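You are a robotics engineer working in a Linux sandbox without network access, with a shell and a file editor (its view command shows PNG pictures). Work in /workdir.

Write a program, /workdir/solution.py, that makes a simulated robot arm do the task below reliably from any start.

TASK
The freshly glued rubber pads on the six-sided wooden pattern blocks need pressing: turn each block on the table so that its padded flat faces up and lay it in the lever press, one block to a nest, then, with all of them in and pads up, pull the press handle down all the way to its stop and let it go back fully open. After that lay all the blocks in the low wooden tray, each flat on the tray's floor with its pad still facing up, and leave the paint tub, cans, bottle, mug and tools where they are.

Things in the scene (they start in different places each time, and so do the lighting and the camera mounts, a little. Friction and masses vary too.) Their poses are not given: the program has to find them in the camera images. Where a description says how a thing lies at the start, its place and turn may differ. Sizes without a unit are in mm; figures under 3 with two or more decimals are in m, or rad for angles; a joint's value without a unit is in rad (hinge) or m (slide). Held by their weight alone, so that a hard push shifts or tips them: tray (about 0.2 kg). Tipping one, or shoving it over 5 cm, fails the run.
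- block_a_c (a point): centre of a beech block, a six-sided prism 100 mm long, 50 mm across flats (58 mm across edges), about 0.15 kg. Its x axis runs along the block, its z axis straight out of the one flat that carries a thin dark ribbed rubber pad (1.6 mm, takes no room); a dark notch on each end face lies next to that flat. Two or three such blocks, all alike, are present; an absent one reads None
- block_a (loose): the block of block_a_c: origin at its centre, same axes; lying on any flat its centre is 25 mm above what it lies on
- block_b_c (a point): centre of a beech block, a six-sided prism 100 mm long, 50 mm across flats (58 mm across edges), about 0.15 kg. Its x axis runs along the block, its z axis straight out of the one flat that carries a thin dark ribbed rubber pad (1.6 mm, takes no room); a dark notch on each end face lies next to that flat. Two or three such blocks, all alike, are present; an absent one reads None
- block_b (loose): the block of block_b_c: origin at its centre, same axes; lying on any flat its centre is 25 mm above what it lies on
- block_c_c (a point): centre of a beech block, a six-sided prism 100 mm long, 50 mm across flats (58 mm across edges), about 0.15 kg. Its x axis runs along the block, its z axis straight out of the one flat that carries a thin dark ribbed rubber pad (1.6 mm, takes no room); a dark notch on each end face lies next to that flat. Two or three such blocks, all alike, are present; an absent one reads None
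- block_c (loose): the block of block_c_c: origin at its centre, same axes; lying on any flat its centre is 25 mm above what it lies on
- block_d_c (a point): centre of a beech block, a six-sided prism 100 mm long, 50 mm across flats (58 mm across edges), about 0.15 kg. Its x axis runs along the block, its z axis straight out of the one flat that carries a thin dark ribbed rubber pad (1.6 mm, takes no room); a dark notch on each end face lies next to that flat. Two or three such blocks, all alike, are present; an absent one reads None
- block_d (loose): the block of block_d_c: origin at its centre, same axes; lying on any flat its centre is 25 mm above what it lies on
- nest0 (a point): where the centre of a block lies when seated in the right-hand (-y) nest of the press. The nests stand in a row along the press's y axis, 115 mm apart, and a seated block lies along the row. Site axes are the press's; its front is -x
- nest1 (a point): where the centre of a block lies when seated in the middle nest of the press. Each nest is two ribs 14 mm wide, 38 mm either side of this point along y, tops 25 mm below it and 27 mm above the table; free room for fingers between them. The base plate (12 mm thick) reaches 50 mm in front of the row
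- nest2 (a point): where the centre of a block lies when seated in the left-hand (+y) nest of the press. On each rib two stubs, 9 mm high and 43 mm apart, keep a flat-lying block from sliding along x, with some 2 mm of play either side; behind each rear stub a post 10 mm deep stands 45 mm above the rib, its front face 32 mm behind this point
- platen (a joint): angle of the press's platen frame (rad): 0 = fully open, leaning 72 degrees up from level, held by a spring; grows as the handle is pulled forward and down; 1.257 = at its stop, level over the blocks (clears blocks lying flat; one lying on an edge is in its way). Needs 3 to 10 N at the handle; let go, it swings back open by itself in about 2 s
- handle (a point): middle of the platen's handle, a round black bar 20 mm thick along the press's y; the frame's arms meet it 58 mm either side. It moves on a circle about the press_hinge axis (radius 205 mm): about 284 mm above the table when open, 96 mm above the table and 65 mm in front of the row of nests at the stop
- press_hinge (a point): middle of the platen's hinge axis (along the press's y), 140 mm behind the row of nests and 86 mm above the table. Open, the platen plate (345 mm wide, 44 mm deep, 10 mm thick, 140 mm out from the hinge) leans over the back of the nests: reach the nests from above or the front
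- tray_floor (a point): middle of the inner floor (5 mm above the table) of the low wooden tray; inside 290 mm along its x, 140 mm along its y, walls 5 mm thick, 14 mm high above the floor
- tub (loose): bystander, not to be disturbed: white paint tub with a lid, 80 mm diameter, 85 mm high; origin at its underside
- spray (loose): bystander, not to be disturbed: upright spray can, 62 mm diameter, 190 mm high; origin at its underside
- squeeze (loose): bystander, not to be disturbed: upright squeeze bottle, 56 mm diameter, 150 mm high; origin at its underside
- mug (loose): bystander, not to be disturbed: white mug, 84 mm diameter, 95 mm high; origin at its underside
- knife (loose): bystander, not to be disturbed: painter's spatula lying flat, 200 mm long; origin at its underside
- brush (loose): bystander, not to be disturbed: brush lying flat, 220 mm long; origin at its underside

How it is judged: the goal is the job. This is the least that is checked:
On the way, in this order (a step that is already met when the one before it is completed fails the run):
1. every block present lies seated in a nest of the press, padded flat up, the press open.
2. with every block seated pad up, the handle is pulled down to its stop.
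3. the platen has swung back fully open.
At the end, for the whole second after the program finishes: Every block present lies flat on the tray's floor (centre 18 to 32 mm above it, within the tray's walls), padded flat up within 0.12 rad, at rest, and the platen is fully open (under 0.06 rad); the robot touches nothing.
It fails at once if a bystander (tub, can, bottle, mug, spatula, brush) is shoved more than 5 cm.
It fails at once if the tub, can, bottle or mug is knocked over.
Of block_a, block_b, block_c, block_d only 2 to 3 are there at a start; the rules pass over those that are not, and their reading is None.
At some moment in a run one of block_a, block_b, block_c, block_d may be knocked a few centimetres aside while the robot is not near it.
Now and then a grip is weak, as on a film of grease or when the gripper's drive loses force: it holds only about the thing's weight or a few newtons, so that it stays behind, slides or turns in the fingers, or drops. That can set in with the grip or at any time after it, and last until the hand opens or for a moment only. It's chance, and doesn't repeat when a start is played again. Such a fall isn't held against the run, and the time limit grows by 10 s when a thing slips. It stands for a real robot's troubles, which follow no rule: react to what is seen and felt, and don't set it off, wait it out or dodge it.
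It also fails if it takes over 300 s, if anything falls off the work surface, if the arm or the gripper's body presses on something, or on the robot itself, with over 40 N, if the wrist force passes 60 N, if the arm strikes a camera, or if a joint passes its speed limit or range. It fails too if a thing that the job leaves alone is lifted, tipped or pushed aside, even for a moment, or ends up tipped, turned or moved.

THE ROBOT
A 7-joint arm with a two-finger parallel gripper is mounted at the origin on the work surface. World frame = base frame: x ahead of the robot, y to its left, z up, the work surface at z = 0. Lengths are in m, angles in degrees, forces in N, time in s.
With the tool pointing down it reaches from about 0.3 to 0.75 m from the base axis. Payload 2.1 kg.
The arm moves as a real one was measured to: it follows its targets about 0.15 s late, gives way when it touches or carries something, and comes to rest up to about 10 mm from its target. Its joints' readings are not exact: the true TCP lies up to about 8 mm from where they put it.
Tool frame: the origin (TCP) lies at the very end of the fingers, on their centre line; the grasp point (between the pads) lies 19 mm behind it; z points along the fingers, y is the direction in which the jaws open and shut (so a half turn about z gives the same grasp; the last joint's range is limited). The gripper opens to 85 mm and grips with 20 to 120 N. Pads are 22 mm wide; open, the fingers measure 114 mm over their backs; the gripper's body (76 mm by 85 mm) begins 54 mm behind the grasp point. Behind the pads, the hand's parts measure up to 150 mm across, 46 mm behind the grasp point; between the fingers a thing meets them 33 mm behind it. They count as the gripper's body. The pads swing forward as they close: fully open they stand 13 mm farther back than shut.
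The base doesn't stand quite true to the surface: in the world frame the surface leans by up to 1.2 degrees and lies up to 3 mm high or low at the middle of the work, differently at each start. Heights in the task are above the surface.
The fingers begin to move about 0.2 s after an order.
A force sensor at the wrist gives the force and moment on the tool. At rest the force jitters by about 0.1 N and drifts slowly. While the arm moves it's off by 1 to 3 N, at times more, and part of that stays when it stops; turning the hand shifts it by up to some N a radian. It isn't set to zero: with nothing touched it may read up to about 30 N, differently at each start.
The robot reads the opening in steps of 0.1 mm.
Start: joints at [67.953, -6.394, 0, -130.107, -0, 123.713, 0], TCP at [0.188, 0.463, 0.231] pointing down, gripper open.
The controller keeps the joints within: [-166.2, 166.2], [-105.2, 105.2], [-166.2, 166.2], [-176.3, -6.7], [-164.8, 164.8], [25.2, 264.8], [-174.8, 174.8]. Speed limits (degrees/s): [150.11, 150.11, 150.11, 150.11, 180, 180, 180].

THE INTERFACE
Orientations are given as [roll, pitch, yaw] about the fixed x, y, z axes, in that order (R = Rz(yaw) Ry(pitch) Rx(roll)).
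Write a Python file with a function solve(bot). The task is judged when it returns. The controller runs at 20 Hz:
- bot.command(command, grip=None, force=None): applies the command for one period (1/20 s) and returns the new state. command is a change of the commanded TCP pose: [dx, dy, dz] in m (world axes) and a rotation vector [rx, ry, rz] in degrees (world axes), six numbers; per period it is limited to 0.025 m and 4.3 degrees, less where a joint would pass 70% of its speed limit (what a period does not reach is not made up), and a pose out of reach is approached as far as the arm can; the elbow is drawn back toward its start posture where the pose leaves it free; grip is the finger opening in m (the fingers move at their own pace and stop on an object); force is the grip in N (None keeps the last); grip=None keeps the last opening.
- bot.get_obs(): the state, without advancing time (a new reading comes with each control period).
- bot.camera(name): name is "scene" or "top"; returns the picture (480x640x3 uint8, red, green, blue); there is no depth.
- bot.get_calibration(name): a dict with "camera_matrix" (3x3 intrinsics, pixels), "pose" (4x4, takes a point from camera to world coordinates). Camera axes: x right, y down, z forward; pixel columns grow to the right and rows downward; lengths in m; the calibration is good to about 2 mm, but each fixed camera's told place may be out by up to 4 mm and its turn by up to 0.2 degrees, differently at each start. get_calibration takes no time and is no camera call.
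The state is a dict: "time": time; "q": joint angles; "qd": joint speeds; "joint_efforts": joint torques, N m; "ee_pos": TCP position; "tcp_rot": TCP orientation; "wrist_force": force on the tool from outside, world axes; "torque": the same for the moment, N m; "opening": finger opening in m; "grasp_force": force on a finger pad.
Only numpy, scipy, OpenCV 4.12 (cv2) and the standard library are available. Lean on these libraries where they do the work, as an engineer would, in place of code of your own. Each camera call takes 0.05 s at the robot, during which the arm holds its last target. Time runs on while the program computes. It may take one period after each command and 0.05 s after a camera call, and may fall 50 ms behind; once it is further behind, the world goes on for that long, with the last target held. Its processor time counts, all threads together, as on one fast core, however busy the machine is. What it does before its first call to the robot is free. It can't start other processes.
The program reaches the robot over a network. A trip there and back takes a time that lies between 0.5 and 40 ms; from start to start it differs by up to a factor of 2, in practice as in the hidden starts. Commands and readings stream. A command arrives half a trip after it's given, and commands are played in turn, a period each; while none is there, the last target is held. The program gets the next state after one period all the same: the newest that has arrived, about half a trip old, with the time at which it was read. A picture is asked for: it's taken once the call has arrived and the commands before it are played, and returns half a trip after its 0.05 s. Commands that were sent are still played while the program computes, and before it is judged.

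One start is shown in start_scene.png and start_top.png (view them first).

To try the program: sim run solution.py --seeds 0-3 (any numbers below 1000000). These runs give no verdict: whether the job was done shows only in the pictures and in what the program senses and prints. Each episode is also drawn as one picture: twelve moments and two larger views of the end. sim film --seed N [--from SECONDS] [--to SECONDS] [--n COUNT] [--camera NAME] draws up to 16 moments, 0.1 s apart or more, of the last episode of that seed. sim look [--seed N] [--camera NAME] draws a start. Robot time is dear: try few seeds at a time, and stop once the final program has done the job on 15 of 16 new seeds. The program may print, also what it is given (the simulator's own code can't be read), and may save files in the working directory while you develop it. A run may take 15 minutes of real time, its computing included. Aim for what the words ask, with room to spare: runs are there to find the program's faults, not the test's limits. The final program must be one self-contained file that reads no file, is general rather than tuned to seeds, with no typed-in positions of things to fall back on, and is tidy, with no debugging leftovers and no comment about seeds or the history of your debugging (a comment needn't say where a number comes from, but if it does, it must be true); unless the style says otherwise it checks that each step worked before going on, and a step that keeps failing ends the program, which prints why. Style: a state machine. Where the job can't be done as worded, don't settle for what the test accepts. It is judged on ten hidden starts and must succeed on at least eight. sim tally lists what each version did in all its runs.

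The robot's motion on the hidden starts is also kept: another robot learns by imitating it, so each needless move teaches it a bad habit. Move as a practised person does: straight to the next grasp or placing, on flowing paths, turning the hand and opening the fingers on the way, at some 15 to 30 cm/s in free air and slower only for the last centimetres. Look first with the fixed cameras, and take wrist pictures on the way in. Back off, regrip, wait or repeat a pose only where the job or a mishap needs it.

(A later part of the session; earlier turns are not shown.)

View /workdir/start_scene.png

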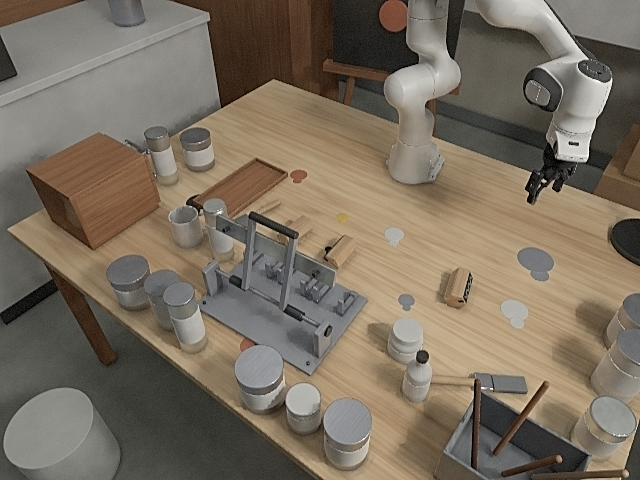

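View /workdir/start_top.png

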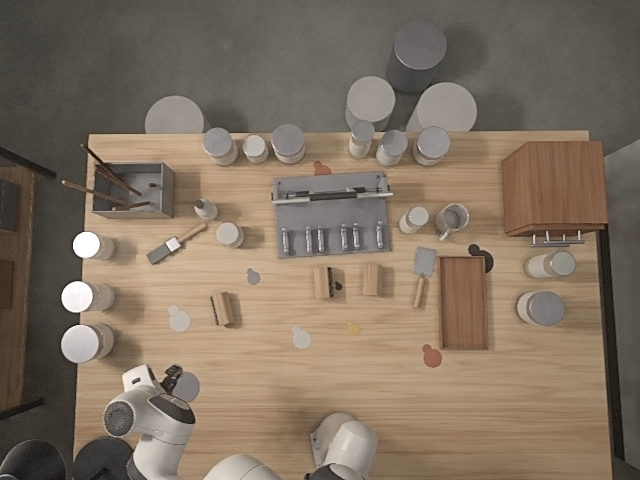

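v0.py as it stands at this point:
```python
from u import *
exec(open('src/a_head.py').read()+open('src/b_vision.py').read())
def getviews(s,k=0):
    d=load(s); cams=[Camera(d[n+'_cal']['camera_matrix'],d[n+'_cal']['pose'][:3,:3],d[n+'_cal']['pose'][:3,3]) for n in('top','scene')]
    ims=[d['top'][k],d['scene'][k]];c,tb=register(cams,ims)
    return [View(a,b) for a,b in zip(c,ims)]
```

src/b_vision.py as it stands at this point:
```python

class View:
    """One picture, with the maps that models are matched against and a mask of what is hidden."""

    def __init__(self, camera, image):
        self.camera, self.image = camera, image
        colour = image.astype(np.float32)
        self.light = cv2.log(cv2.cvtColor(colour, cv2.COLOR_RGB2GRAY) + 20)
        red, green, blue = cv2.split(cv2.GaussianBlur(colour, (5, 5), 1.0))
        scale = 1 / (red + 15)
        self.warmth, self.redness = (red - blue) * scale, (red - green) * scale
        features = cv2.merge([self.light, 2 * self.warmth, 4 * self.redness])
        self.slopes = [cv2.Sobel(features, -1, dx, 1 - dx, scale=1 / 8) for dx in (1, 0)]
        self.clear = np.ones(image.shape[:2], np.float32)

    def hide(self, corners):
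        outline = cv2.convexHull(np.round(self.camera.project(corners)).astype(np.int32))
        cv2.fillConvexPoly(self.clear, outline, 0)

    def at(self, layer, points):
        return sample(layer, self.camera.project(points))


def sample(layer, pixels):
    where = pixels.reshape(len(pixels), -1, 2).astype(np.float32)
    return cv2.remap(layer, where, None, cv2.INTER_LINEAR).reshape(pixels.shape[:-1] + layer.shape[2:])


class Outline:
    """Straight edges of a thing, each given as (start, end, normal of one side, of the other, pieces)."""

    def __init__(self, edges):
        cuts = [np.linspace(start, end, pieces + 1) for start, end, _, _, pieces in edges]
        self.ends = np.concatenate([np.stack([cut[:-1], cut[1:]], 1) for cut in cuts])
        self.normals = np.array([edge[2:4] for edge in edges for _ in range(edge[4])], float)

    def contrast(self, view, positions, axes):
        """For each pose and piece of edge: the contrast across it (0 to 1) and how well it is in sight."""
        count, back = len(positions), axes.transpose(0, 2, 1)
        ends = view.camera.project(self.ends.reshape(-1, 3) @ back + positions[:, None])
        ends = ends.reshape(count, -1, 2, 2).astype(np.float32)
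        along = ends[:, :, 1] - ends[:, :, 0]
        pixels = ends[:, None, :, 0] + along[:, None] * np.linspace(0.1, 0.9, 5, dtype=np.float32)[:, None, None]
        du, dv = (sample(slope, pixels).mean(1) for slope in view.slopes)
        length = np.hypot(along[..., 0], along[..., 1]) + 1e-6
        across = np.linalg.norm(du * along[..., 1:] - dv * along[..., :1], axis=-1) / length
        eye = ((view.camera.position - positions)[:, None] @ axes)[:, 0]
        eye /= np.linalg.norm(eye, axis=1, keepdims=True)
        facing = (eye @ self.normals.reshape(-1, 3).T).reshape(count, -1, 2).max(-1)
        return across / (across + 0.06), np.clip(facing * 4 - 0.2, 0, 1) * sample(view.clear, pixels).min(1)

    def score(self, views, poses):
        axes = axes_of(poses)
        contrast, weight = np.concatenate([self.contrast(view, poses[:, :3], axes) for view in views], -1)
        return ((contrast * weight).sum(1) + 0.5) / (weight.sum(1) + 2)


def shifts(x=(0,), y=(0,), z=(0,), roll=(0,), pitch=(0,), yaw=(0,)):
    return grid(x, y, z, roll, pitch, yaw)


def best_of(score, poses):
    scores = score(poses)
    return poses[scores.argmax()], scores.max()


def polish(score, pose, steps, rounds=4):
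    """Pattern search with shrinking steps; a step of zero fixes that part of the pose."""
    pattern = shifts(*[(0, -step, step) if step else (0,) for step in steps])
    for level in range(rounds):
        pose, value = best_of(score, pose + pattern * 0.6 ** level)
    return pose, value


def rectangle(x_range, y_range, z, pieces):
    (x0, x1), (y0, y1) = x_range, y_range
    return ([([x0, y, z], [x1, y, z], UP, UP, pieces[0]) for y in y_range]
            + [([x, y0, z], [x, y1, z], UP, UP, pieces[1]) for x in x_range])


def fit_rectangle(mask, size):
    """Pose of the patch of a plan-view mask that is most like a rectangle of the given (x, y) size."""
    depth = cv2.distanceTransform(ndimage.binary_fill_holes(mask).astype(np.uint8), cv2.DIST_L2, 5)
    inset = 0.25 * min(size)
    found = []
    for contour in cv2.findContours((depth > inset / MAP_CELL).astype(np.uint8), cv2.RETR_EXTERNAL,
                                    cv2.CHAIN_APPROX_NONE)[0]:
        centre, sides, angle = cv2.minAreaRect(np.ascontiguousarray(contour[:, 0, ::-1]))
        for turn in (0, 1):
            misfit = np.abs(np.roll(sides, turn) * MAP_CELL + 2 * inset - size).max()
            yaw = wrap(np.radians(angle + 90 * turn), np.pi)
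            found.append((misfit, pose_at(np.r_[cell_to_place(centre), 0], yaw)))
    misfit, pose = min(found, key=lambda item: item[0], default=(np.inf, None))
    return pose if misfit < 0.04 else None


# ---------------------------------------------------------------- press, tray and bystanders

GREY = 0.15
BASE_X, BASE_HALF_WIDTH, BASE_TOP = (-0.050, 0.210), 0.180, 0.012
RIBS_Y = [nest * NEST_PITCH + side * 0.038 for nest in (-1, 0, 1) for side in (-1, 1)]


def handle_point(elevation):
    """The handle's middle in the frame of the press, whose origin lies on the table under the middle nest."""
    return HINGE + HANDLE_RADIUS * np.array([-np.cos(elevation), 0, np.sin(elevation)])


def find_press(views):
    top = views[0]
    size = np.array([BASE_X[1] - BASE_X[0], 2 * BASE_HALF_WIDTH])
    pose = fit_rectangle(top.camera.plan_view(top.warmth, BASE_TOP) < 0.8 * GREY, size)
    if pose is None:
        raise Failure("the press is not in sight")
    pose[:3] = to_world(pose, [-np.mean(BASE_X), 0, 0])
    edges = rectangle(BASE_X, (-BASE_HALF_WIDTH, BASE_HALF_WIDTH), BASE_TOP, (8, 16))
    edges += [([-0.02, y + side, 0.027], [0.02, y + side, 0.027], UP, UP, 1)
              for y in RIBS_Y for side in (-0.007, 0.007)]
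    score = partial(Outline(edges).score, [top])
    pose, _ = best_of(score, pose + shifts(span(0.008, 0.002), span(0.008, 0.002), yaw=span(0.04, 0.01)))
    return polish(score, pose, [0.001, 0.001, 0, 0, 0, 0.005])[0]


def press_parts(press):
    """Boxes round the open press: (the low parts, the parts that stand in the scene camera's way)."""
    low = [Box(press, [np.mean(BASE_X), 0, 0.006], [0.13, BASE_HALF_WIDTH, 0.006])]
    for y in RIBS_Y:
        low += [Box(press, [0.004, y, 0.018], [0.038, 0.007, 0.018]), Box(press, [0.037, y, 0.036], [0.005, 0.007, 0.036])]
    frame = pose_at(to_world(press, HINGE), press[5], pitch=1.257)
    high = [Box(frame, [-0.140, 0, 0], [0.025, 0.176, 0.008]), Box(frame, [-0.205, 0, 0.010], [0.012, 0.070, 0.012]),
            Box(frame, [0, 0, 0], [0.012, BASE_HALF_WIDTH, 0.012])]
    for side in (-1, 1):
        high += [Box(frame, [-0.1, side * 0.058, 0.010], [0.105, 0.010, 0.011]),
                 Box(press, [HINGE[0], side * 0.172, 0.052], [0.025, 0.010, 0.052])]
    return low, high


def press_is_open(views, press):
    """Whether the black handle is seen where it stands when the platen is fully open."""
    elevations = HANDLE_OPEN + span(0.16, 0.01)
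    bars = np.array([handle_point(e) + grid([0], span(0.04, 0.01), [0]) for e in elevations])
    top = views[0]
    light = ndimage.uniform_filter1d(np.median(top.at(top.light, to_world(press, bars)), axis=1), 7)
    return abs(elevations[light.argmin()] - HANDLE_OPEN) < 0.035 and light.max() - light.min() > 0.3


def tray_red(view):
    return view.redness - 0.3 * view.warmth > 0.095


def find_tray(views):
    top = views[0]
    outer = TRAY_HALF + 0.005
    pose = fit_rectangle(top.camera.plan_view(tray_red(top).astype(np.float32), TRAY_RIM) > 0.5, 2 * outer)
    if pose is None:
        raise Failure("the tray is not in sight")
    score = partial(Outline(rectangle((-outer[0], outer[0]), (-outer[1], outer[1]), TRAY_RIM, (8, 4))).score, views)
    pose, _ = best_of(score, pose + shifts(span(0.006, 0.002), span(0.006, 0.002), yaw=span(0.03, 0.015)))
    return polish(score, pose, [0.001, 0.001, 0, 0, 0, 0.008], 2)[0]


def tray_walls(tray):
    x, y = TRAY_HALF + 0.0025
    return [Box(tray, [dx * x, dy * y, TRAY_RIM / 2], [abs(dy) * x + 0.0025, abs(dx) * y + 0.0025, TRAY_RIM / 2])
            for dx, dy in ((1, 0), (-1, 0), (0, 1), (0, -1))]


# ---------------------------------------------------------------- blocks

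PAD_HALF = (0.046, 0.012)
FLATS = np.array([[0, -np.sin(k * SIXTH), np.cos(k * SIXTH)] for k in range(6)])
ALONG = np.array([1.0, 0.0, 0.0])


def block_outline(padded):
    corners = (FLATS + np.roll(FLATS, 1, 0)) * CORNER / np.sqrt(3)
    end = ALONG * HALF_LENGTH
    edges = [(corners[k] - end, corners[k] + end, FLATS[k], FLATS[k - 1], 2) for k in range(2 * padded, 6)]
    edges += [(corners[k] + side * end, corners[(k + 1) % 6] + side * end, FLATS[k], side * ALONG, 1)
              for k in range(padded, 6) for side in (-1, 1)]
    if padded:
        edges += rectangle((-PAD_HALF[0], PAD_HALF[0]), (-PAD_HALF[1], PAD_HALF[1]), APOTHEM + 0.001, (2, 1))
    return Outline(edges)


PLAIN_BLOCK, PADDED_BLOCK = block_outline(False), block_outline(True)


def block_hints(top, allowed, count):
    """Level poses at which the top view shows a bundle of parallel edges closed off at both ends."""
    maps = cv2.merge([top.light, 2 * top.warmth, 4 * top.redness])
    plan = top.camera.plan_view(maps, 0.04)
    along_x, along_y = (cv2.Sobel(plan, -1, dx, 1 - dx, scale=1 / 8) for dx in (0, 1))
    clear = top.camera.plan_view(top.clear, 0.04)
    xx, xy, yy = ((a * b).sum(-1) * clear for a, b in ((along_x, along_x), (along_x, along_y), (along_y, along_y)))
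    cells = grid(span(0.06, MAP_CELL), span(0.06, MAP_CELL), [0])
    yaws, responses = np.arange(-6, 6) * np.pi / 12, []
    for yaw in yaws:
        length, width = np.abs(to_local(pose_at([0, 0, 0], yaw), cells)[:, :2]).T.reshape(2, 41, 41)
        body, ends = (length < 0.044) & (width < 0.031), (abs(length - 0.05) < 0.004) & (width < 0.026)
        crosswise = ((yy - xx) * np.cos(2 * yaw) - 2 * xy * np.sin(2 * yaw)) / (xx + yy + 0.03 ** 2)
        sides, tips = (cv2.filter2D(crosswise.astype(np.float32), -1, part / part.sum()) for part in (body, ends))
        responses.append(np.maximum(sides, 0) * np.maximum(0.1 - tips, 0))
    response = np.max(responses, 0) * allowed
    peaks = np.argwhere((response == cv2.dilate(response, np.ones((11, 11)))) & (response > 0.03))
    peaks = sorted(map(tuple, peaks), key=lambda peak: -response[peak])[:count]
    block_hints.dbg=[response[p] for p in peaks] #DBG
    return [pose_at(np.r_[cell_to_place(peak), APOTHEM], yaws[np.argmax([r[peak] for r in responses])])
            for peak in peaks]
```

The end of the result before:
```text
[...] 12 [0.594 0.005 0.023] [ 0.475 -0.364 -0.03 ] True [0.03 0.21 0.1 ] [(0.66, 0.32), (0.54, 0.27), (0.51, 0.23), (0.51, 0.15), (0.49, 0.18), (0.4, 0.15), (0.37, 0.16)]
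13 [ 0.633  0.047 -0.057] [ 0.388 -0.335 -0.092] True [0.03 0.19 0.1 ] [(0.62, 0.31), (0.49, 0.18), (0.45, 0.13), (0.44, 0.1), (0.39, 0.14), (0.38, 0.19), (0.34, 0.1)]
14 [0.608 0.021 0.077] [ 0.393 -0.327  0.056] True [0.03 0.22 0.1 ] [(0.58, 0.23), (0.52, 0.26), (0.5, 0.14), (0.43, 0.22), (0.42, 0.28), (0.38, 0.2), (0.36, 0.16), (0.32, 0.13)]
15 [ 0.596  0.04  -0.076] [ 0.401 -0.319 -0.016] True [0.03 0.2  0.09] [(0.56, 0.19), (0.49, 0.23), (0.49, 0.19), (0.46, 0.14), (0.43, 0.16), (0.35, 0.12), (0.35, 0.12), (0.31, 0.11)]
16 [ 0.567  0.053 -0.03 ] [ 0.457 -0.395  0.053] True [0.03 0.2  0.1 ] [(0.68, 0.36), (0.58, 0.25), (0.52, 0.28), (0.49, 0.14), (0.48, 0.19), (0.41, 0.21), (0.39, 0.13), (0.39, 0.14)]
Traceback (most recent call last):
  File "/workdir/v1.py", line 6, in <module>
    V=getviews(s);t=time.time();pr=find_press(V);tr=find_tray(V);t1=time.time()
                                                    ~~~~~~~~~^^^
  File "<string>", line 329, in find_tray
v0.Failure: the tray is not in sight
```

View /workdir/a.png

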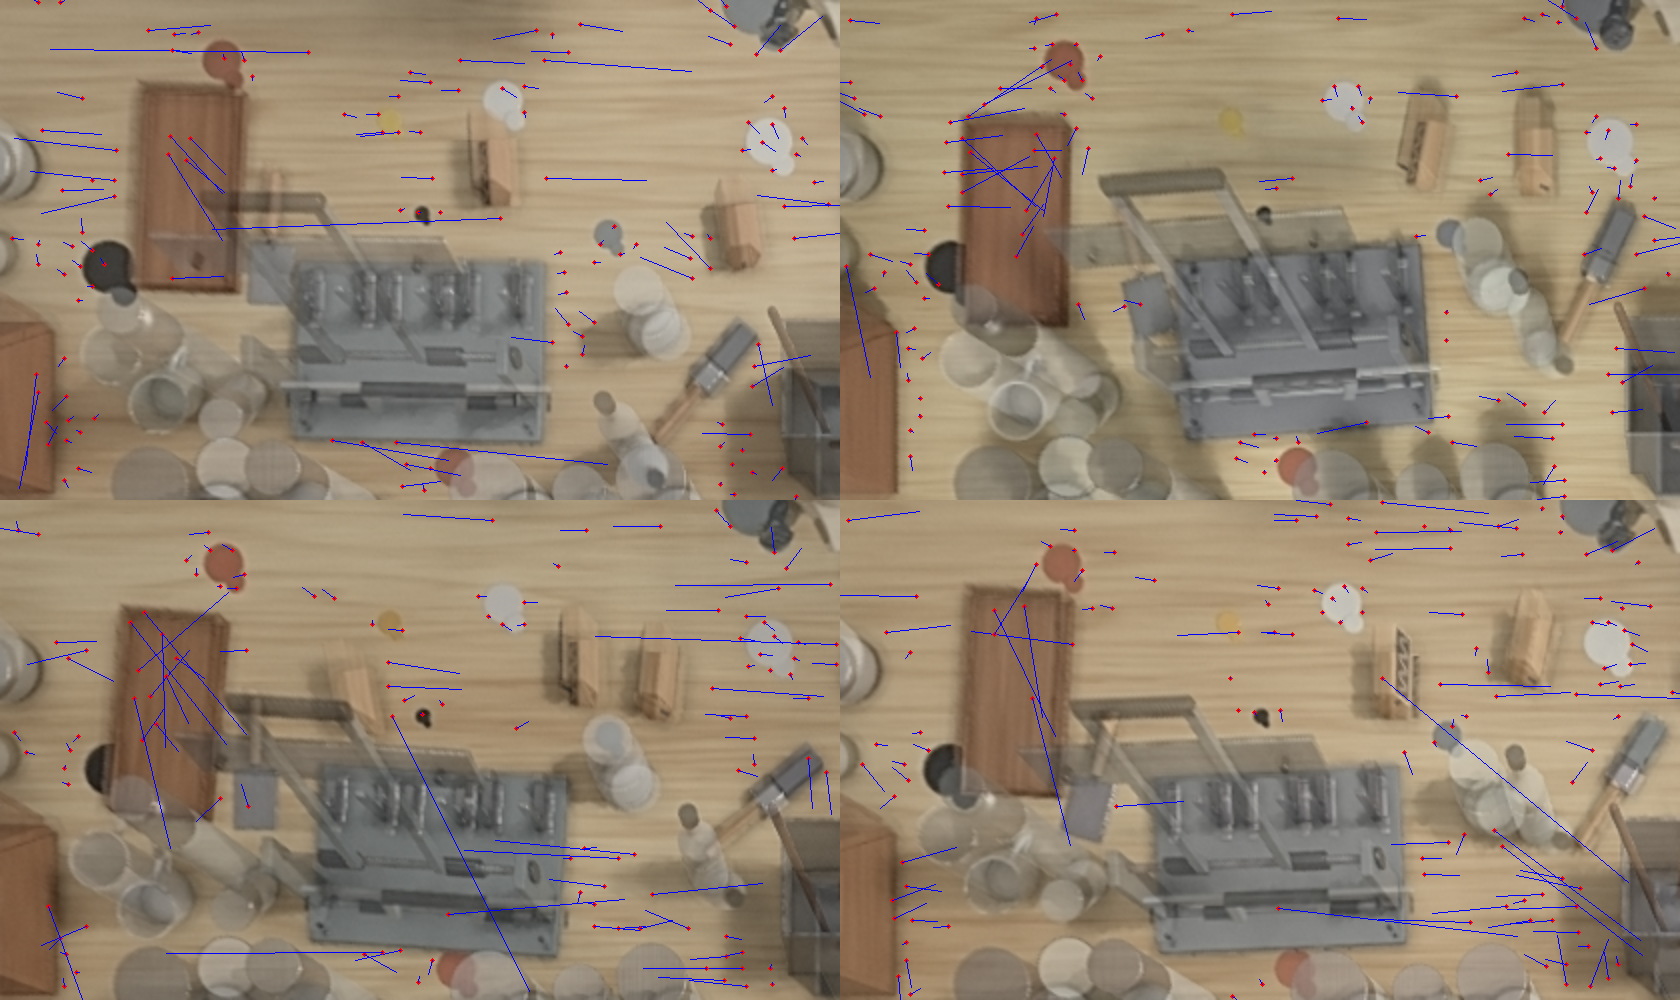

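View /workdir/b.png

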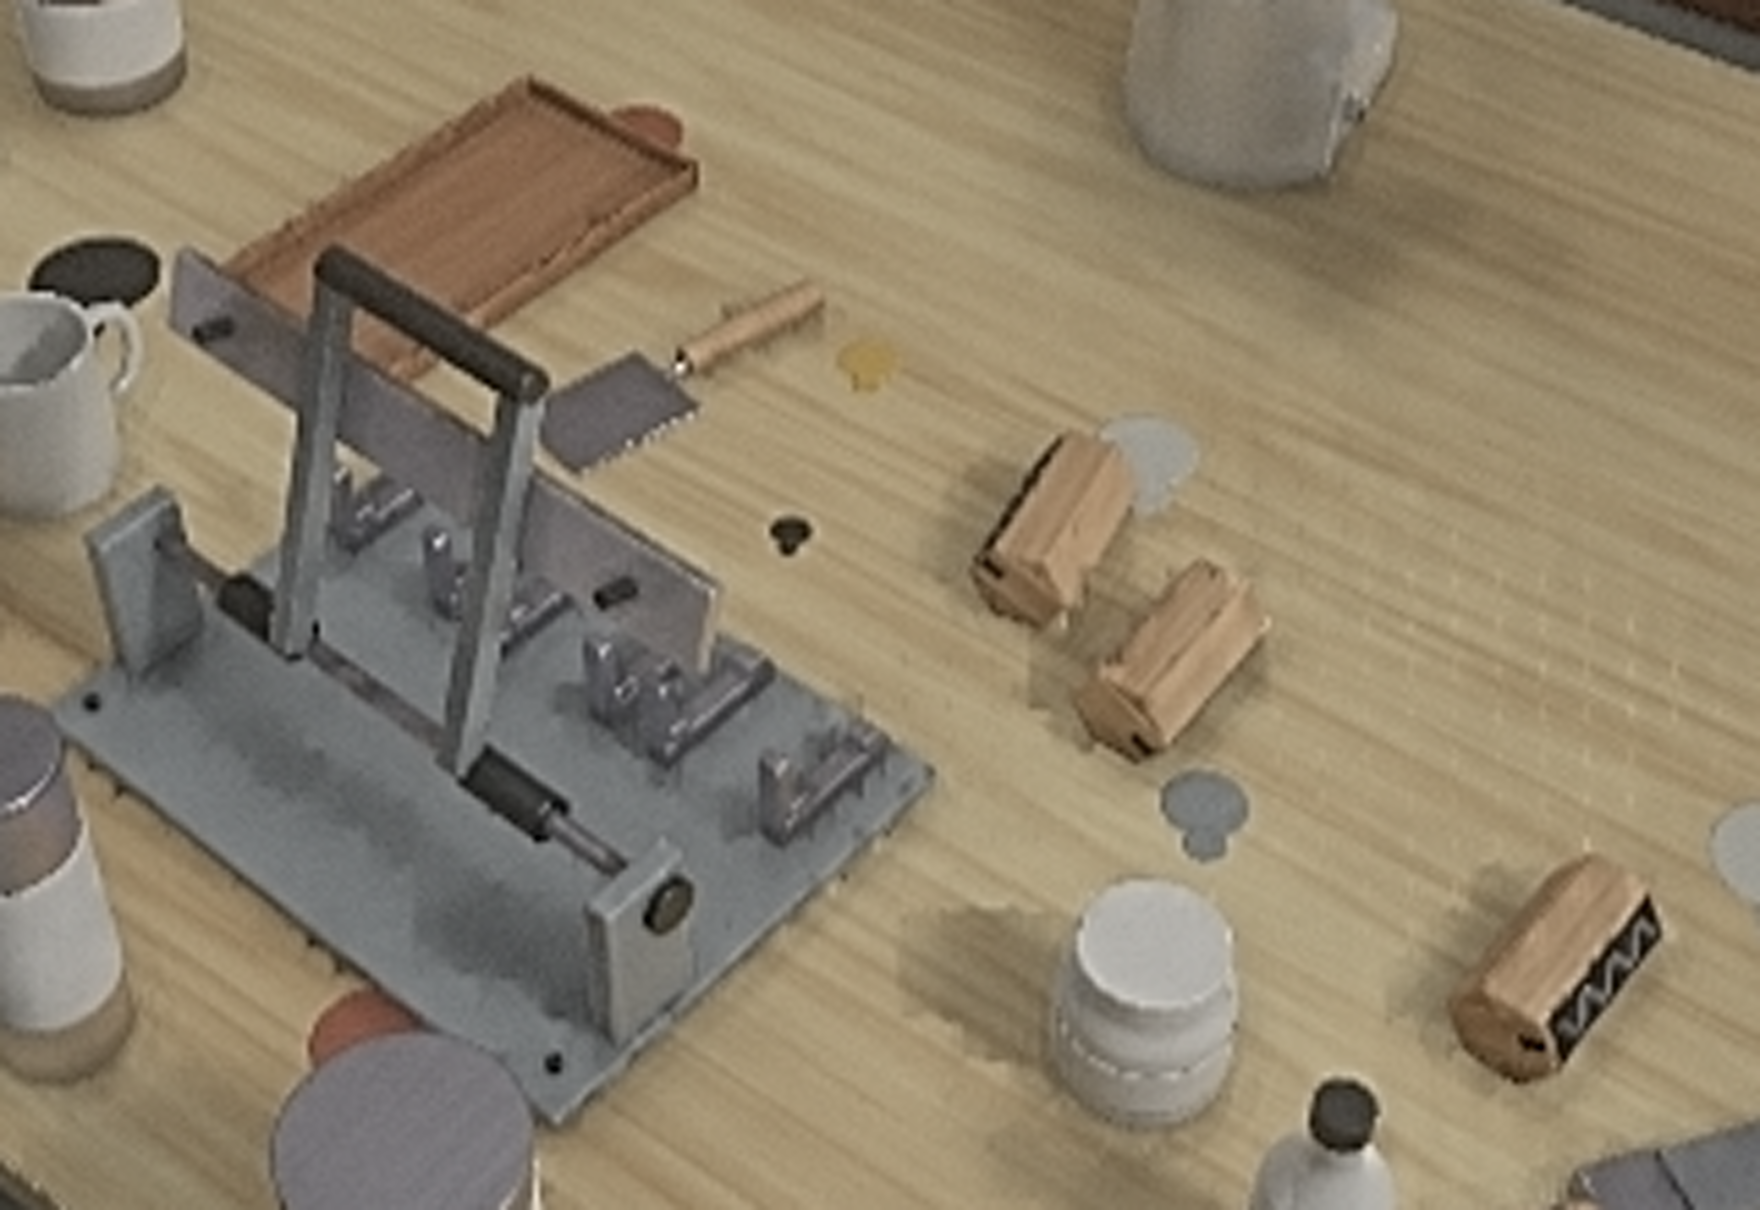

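```bash
cd /workdir; rm a.png b.png; python3 - <<'E'
s=open('src/b_vision.py').read()
a=s.index('def fit_rectangle'); b=s.index('# ---------------------------------------------------------------- press')
s=s[:a]+'''def fit_rectangle(masks, size):
    """Pose of the patch, in any of the plan-view masks, that is most like a rectangle of the given (x, y) size."""
    inset, found = 0.3 * min(size), []
    for mask in masks:
        depth = cv2.distanceTransform(ndimage.binary_fill_holes(mask).astype(np.uint8), cv2.DIST_L2, 5)
        cores = (depth > inset / MAP_CELL).astype(np.uint8)
        for contour in cv2.findContours(cores.T.copy(), cv2.RETR_EXTERNAL, cv2.CHAIN_APPROX_NONE)[0]:
            centre, sides, angle = cv2.minAreaRect(contour)
            for turn in (0, 1):
                misfit = np.abs(np.roll(sides, turn) * MAP_CELL + 2 * inset - size).max()
                found.append((misfit, pose_at(np.r_[cell_to_place(centre), 0], wrap(np.radians(angle + 90 * turn), np.pi))))
    misfit, pose = min(found, key=lambda item: item[0], default=(np.inf, None))
    return pose if misfit < 0.04 else None


'''+s[b:]
s=s.replace("fit_rectangle(top.camera.plan_view(top.warmth, BASE_TOP) < 0.8 * GREY, size)","fit_rectangle([warmth < level for level in (0.10, 0.13, 0.16)], size)").replace("    size = np.array([BASE_X[1]","    warmth = top.camera.plan_view(top.warmth, BASE_TOP)\n    size = np.array([BASE_X[1]")
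s=s.replace('''def tray_red(view):
    return view.redness - 0.3 * view.warmth > 0.095


''','').replace("    pose = fit_rectangle(top.camera.plan_view(tray_red(top).astype(np.float32), TRAY_RIM) > 0.5, 2 * outer)","    redness = top.camera.plan_view(top.redness, TRAY_RIM)\n    pose = fit_rectangle([redness > np.median(redness) + step for step in (0.025, 0.04, 0.06, 0.09)], 2 * outer)")
open('src/b_vision.py','w').write(s)
E
OMP_NUM_THREADS=1 python3 v1.py | tail -23
```

View /workdir/a.png

View /workdir/b.png

```text
17 [ 0.631  0.014 -0.018] [ 0.782 -0.602  0.008] True [0.04 0.2  0.09] [(0.65, 0.36), (0.52, 0.21), (0.49, 0.16), (0.44, 0.12), (0.43, 0.29), (0.39, 0.19), (0.34, 0.12)]
18 [ 0.592  0.067 -0.072] [ 0.787 -0.608  0.043] True [0.04 0.2  0.1 ] [(0.64, 0.29), (0.56, 0.21), (0.54, 0.2), (0.5, 0.18), (0.47, 0.13), (0.41, 0.15), (0.35, 0.15)]
19 [0.622 0.064 0.002] [ 0.784 -0.602  0.027] True [0.04 0.19 0.09] [(0.67, 0.46), (0.59, 0.28), (0.49, 0.16), (0.42, 0.16), (0.41, 0.19), (0.4, 0.15), (0.4, 0.15)]
20 [ 0.606  0.051 -0.001] [ 0.508 -0.319  0.02 ] True [0.04 0.2  0.1 ] [(0.57, 0.24), (0.54, 0.17), (0.47, 0.14), (0.45, 0.34), (0.4, 0.28), (0.37, 0.13), (0.33, 0.14)]
21 [ 0.624  0.055 -0.052] [ 0.45  -0.342 -0.097] True [0.04 0.2  0.1 ] [(0.69, 0.4), (0.57, 0.3), (0.49, 0.15), (0.46, 0.17), (0.44, 0.26), (0.36, 0.14), (0.35, 0.13)]
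22 [0.609 0.002 0.015] [ 0.474 -0.354 -0.095] True [0.04 0.2  0.1 ] [(0.56, 0.22), (0.5, 0.17), (0.48, 0.14), (0.45, 0.15), (0.45, 0.15), (0.44, 0.19), (0.42, 0.15), (0.37, 0.13)]
23 [0.562 0.004 0.055] [ 0.461 -0.348 -0.077] True [0.05 0.21 0.09] [(0.51, 0.37), (0.49, 0.16), (0.48, 0.21), (0.47, 0.16), (0.42, 0.17), (0.41, 0.14), (0.4, 0.19)]
24 [ 0.607  0.026 -0.037] [ 0.417 -0.327  0.075] True [0.04 0.2  0.09] [(0.62, 0.3), (0.52, 0.18), (0.48, 0.14), (0.47, 0.32), (0.45, 0.28), (0.37, 0.13), (0.35, 0.12)]
25 [ 0.587  0.071 -0.064] [ 0.421 -0.379 -0.076] True [0.05 0.21 0.09] [(0.65, 0.34), (0.52, 0.28), (0.48, 0.17), (0.46, 0.16), (0.43, 0.11), (0.41, 0.16), (0.41, 0.14)]
26 [ 0.604  0.073 -0.011] [ 0.5   -0.33  -0.094] True [0.04 0.2  0.1 ] [(0.59, 0.33), (0.52, 0.2), (0.5, 0.27), (0.47, 0.19), (0.37, 0.12), (0.36, 0.15), (0.32, 0.12)]
27 [ 0.604  0.071 -0.029] [ 0.482 -0.303 -0.056] True [0.04 0.2  0.1 ] [(0.66, 0.31), (0.51, 0.12), (0.5, 0.26), (0.46, 0.32), (0.42, 0.33), (0.37, 0.14)]
28 [ 0.585  0.023 -0.095] [ 0.449 -0.353  0.062] True [0.04 0.2  0.09] [(0.56, 0.22), (0.52, 0.2), (0.49, 0.17), (0.46, 0.13), (0.44, 0.15), (0.4, 0.27), (0.34, 0.14)]
29 [ 0.631  0.019 -0.016] [ 0.485 -0.355 -0.008] True [0.04 0.2  0.1 ] [(0.62, 0.3), (0.58, 0.29), (0.52, 0.3), (0.51, 0.17), (0.47, 0.17), (0.43, 0.38), (0.31, 0.18)]
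30 [ 0.612 -0.002  0.005] [ 0.432 -0.337  0.1  ] True [0.04 0.22 0.1 ] [(0.6, 0.22), (0.54, 0.15), (0.54, 0.17), (0.5, 0.2), (0.48, 0.22), (0.45, 0.14), (0.37, 0.16)]
31 [ 0.632  0.078 -0.068] [ 0.434 -0.373 -0.069] True [0.05 0.21 0.1 ] [(0.64, 0.27), (0.55, 0.21), (0.52, 0.17), (0.45, 0.14), (0.39, 0.13), (0.39, 0.23), (0.37, 0.13), (0.32, 0.15)]
32 [ 0.626  0.068 -0.002] [ 0.478 -0.321 -0.065] True [0.05 0.21 0.1 ] [(0.53, 0.51), (0.49, 0.12), (0.43, 0.27), (0.38, 0.29), (0.37, 0.13), (0.36, 0.12), (0.35, 0.12)]
33 [ 0.613 -0.01   0.031] [ 0.496 -0.362  0.018] True [0.05 0.2  0.09] [(0.67, 0.35), (0.55, 0.29), (0.39, 0.19), (0.37, 0.15), (0.35, 0.15)]
34 [ 0.617  0.036 -0.034] [ 0.784 -0.603  0.033] True [0.04 0.2  0.1 ] [(0.58, 0.24), (0.57, 0.26), (0.52, 0.19), (0.46, 0.14), (0.42, 0.22), (0.4, 0.16), (0.36, 0.12), (0.33, 0.15)]
35 [0.586 0.011 0.076] [ 0.783 -0.604  0.007] True [0.05 0.21 0.1 ] [(0.55, 0.2), (0.43, 0.2), (0.42, 0.21), (0.4, 0.14), (0.38, 0.12), (0.32, 0.11)]
36 [ 0.599 -0.006 -0.04 ] [ 0.487 -0.341 -0.096] True [0.04 0.18 0.09] [(0.64, 0.29), (0.52, 0.27), (0.48, 0.15), (0.44, 0.13), (0.4, 0.13), (0.36, 0.21), (0.35, 0.19), (0.35, 0.12)]
37 [0.595 0.009 0.041] [ 0.783 -0.609 -0.02 ] True [0.04 0.18 0.1 ] [(0.54, 0.22), (0.48, 0.11), (0.47, 0.2), (0.47, 0.26), (0.43, 0.14), (0.42, 0.2), (0.3, 0.12)]
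38 [0.599 0.045 0.019] [ 0.472 -0.296 -0.003] True [0.05 0.2  0.1 ] [(0.56, 0.27), (0.51, 0.22), (0.48, 0.2), (0.45, 0.19), (0.4, 0.14), (0.4, 0.15), (0.38, 0.16), (0.36, 0.14)]
39 [0.617 0.086 0.01 ] [ 0.454 -0.343 -0.045] True [0.05 0.2  0.1 ] [(0.57, 0.36), (0.5, 0.16), (0.5, 0.24), (0.44, 0.38), (0.43, 0.17), (0.37, 0.15), (0.36, 0.14), (0.35, 0.15)]
[ WARN:0@19.463] global loadsave.cpp:1063 imwrite_ Unsupported depth image for selected encoder is fallbacked to CV_8U.
```

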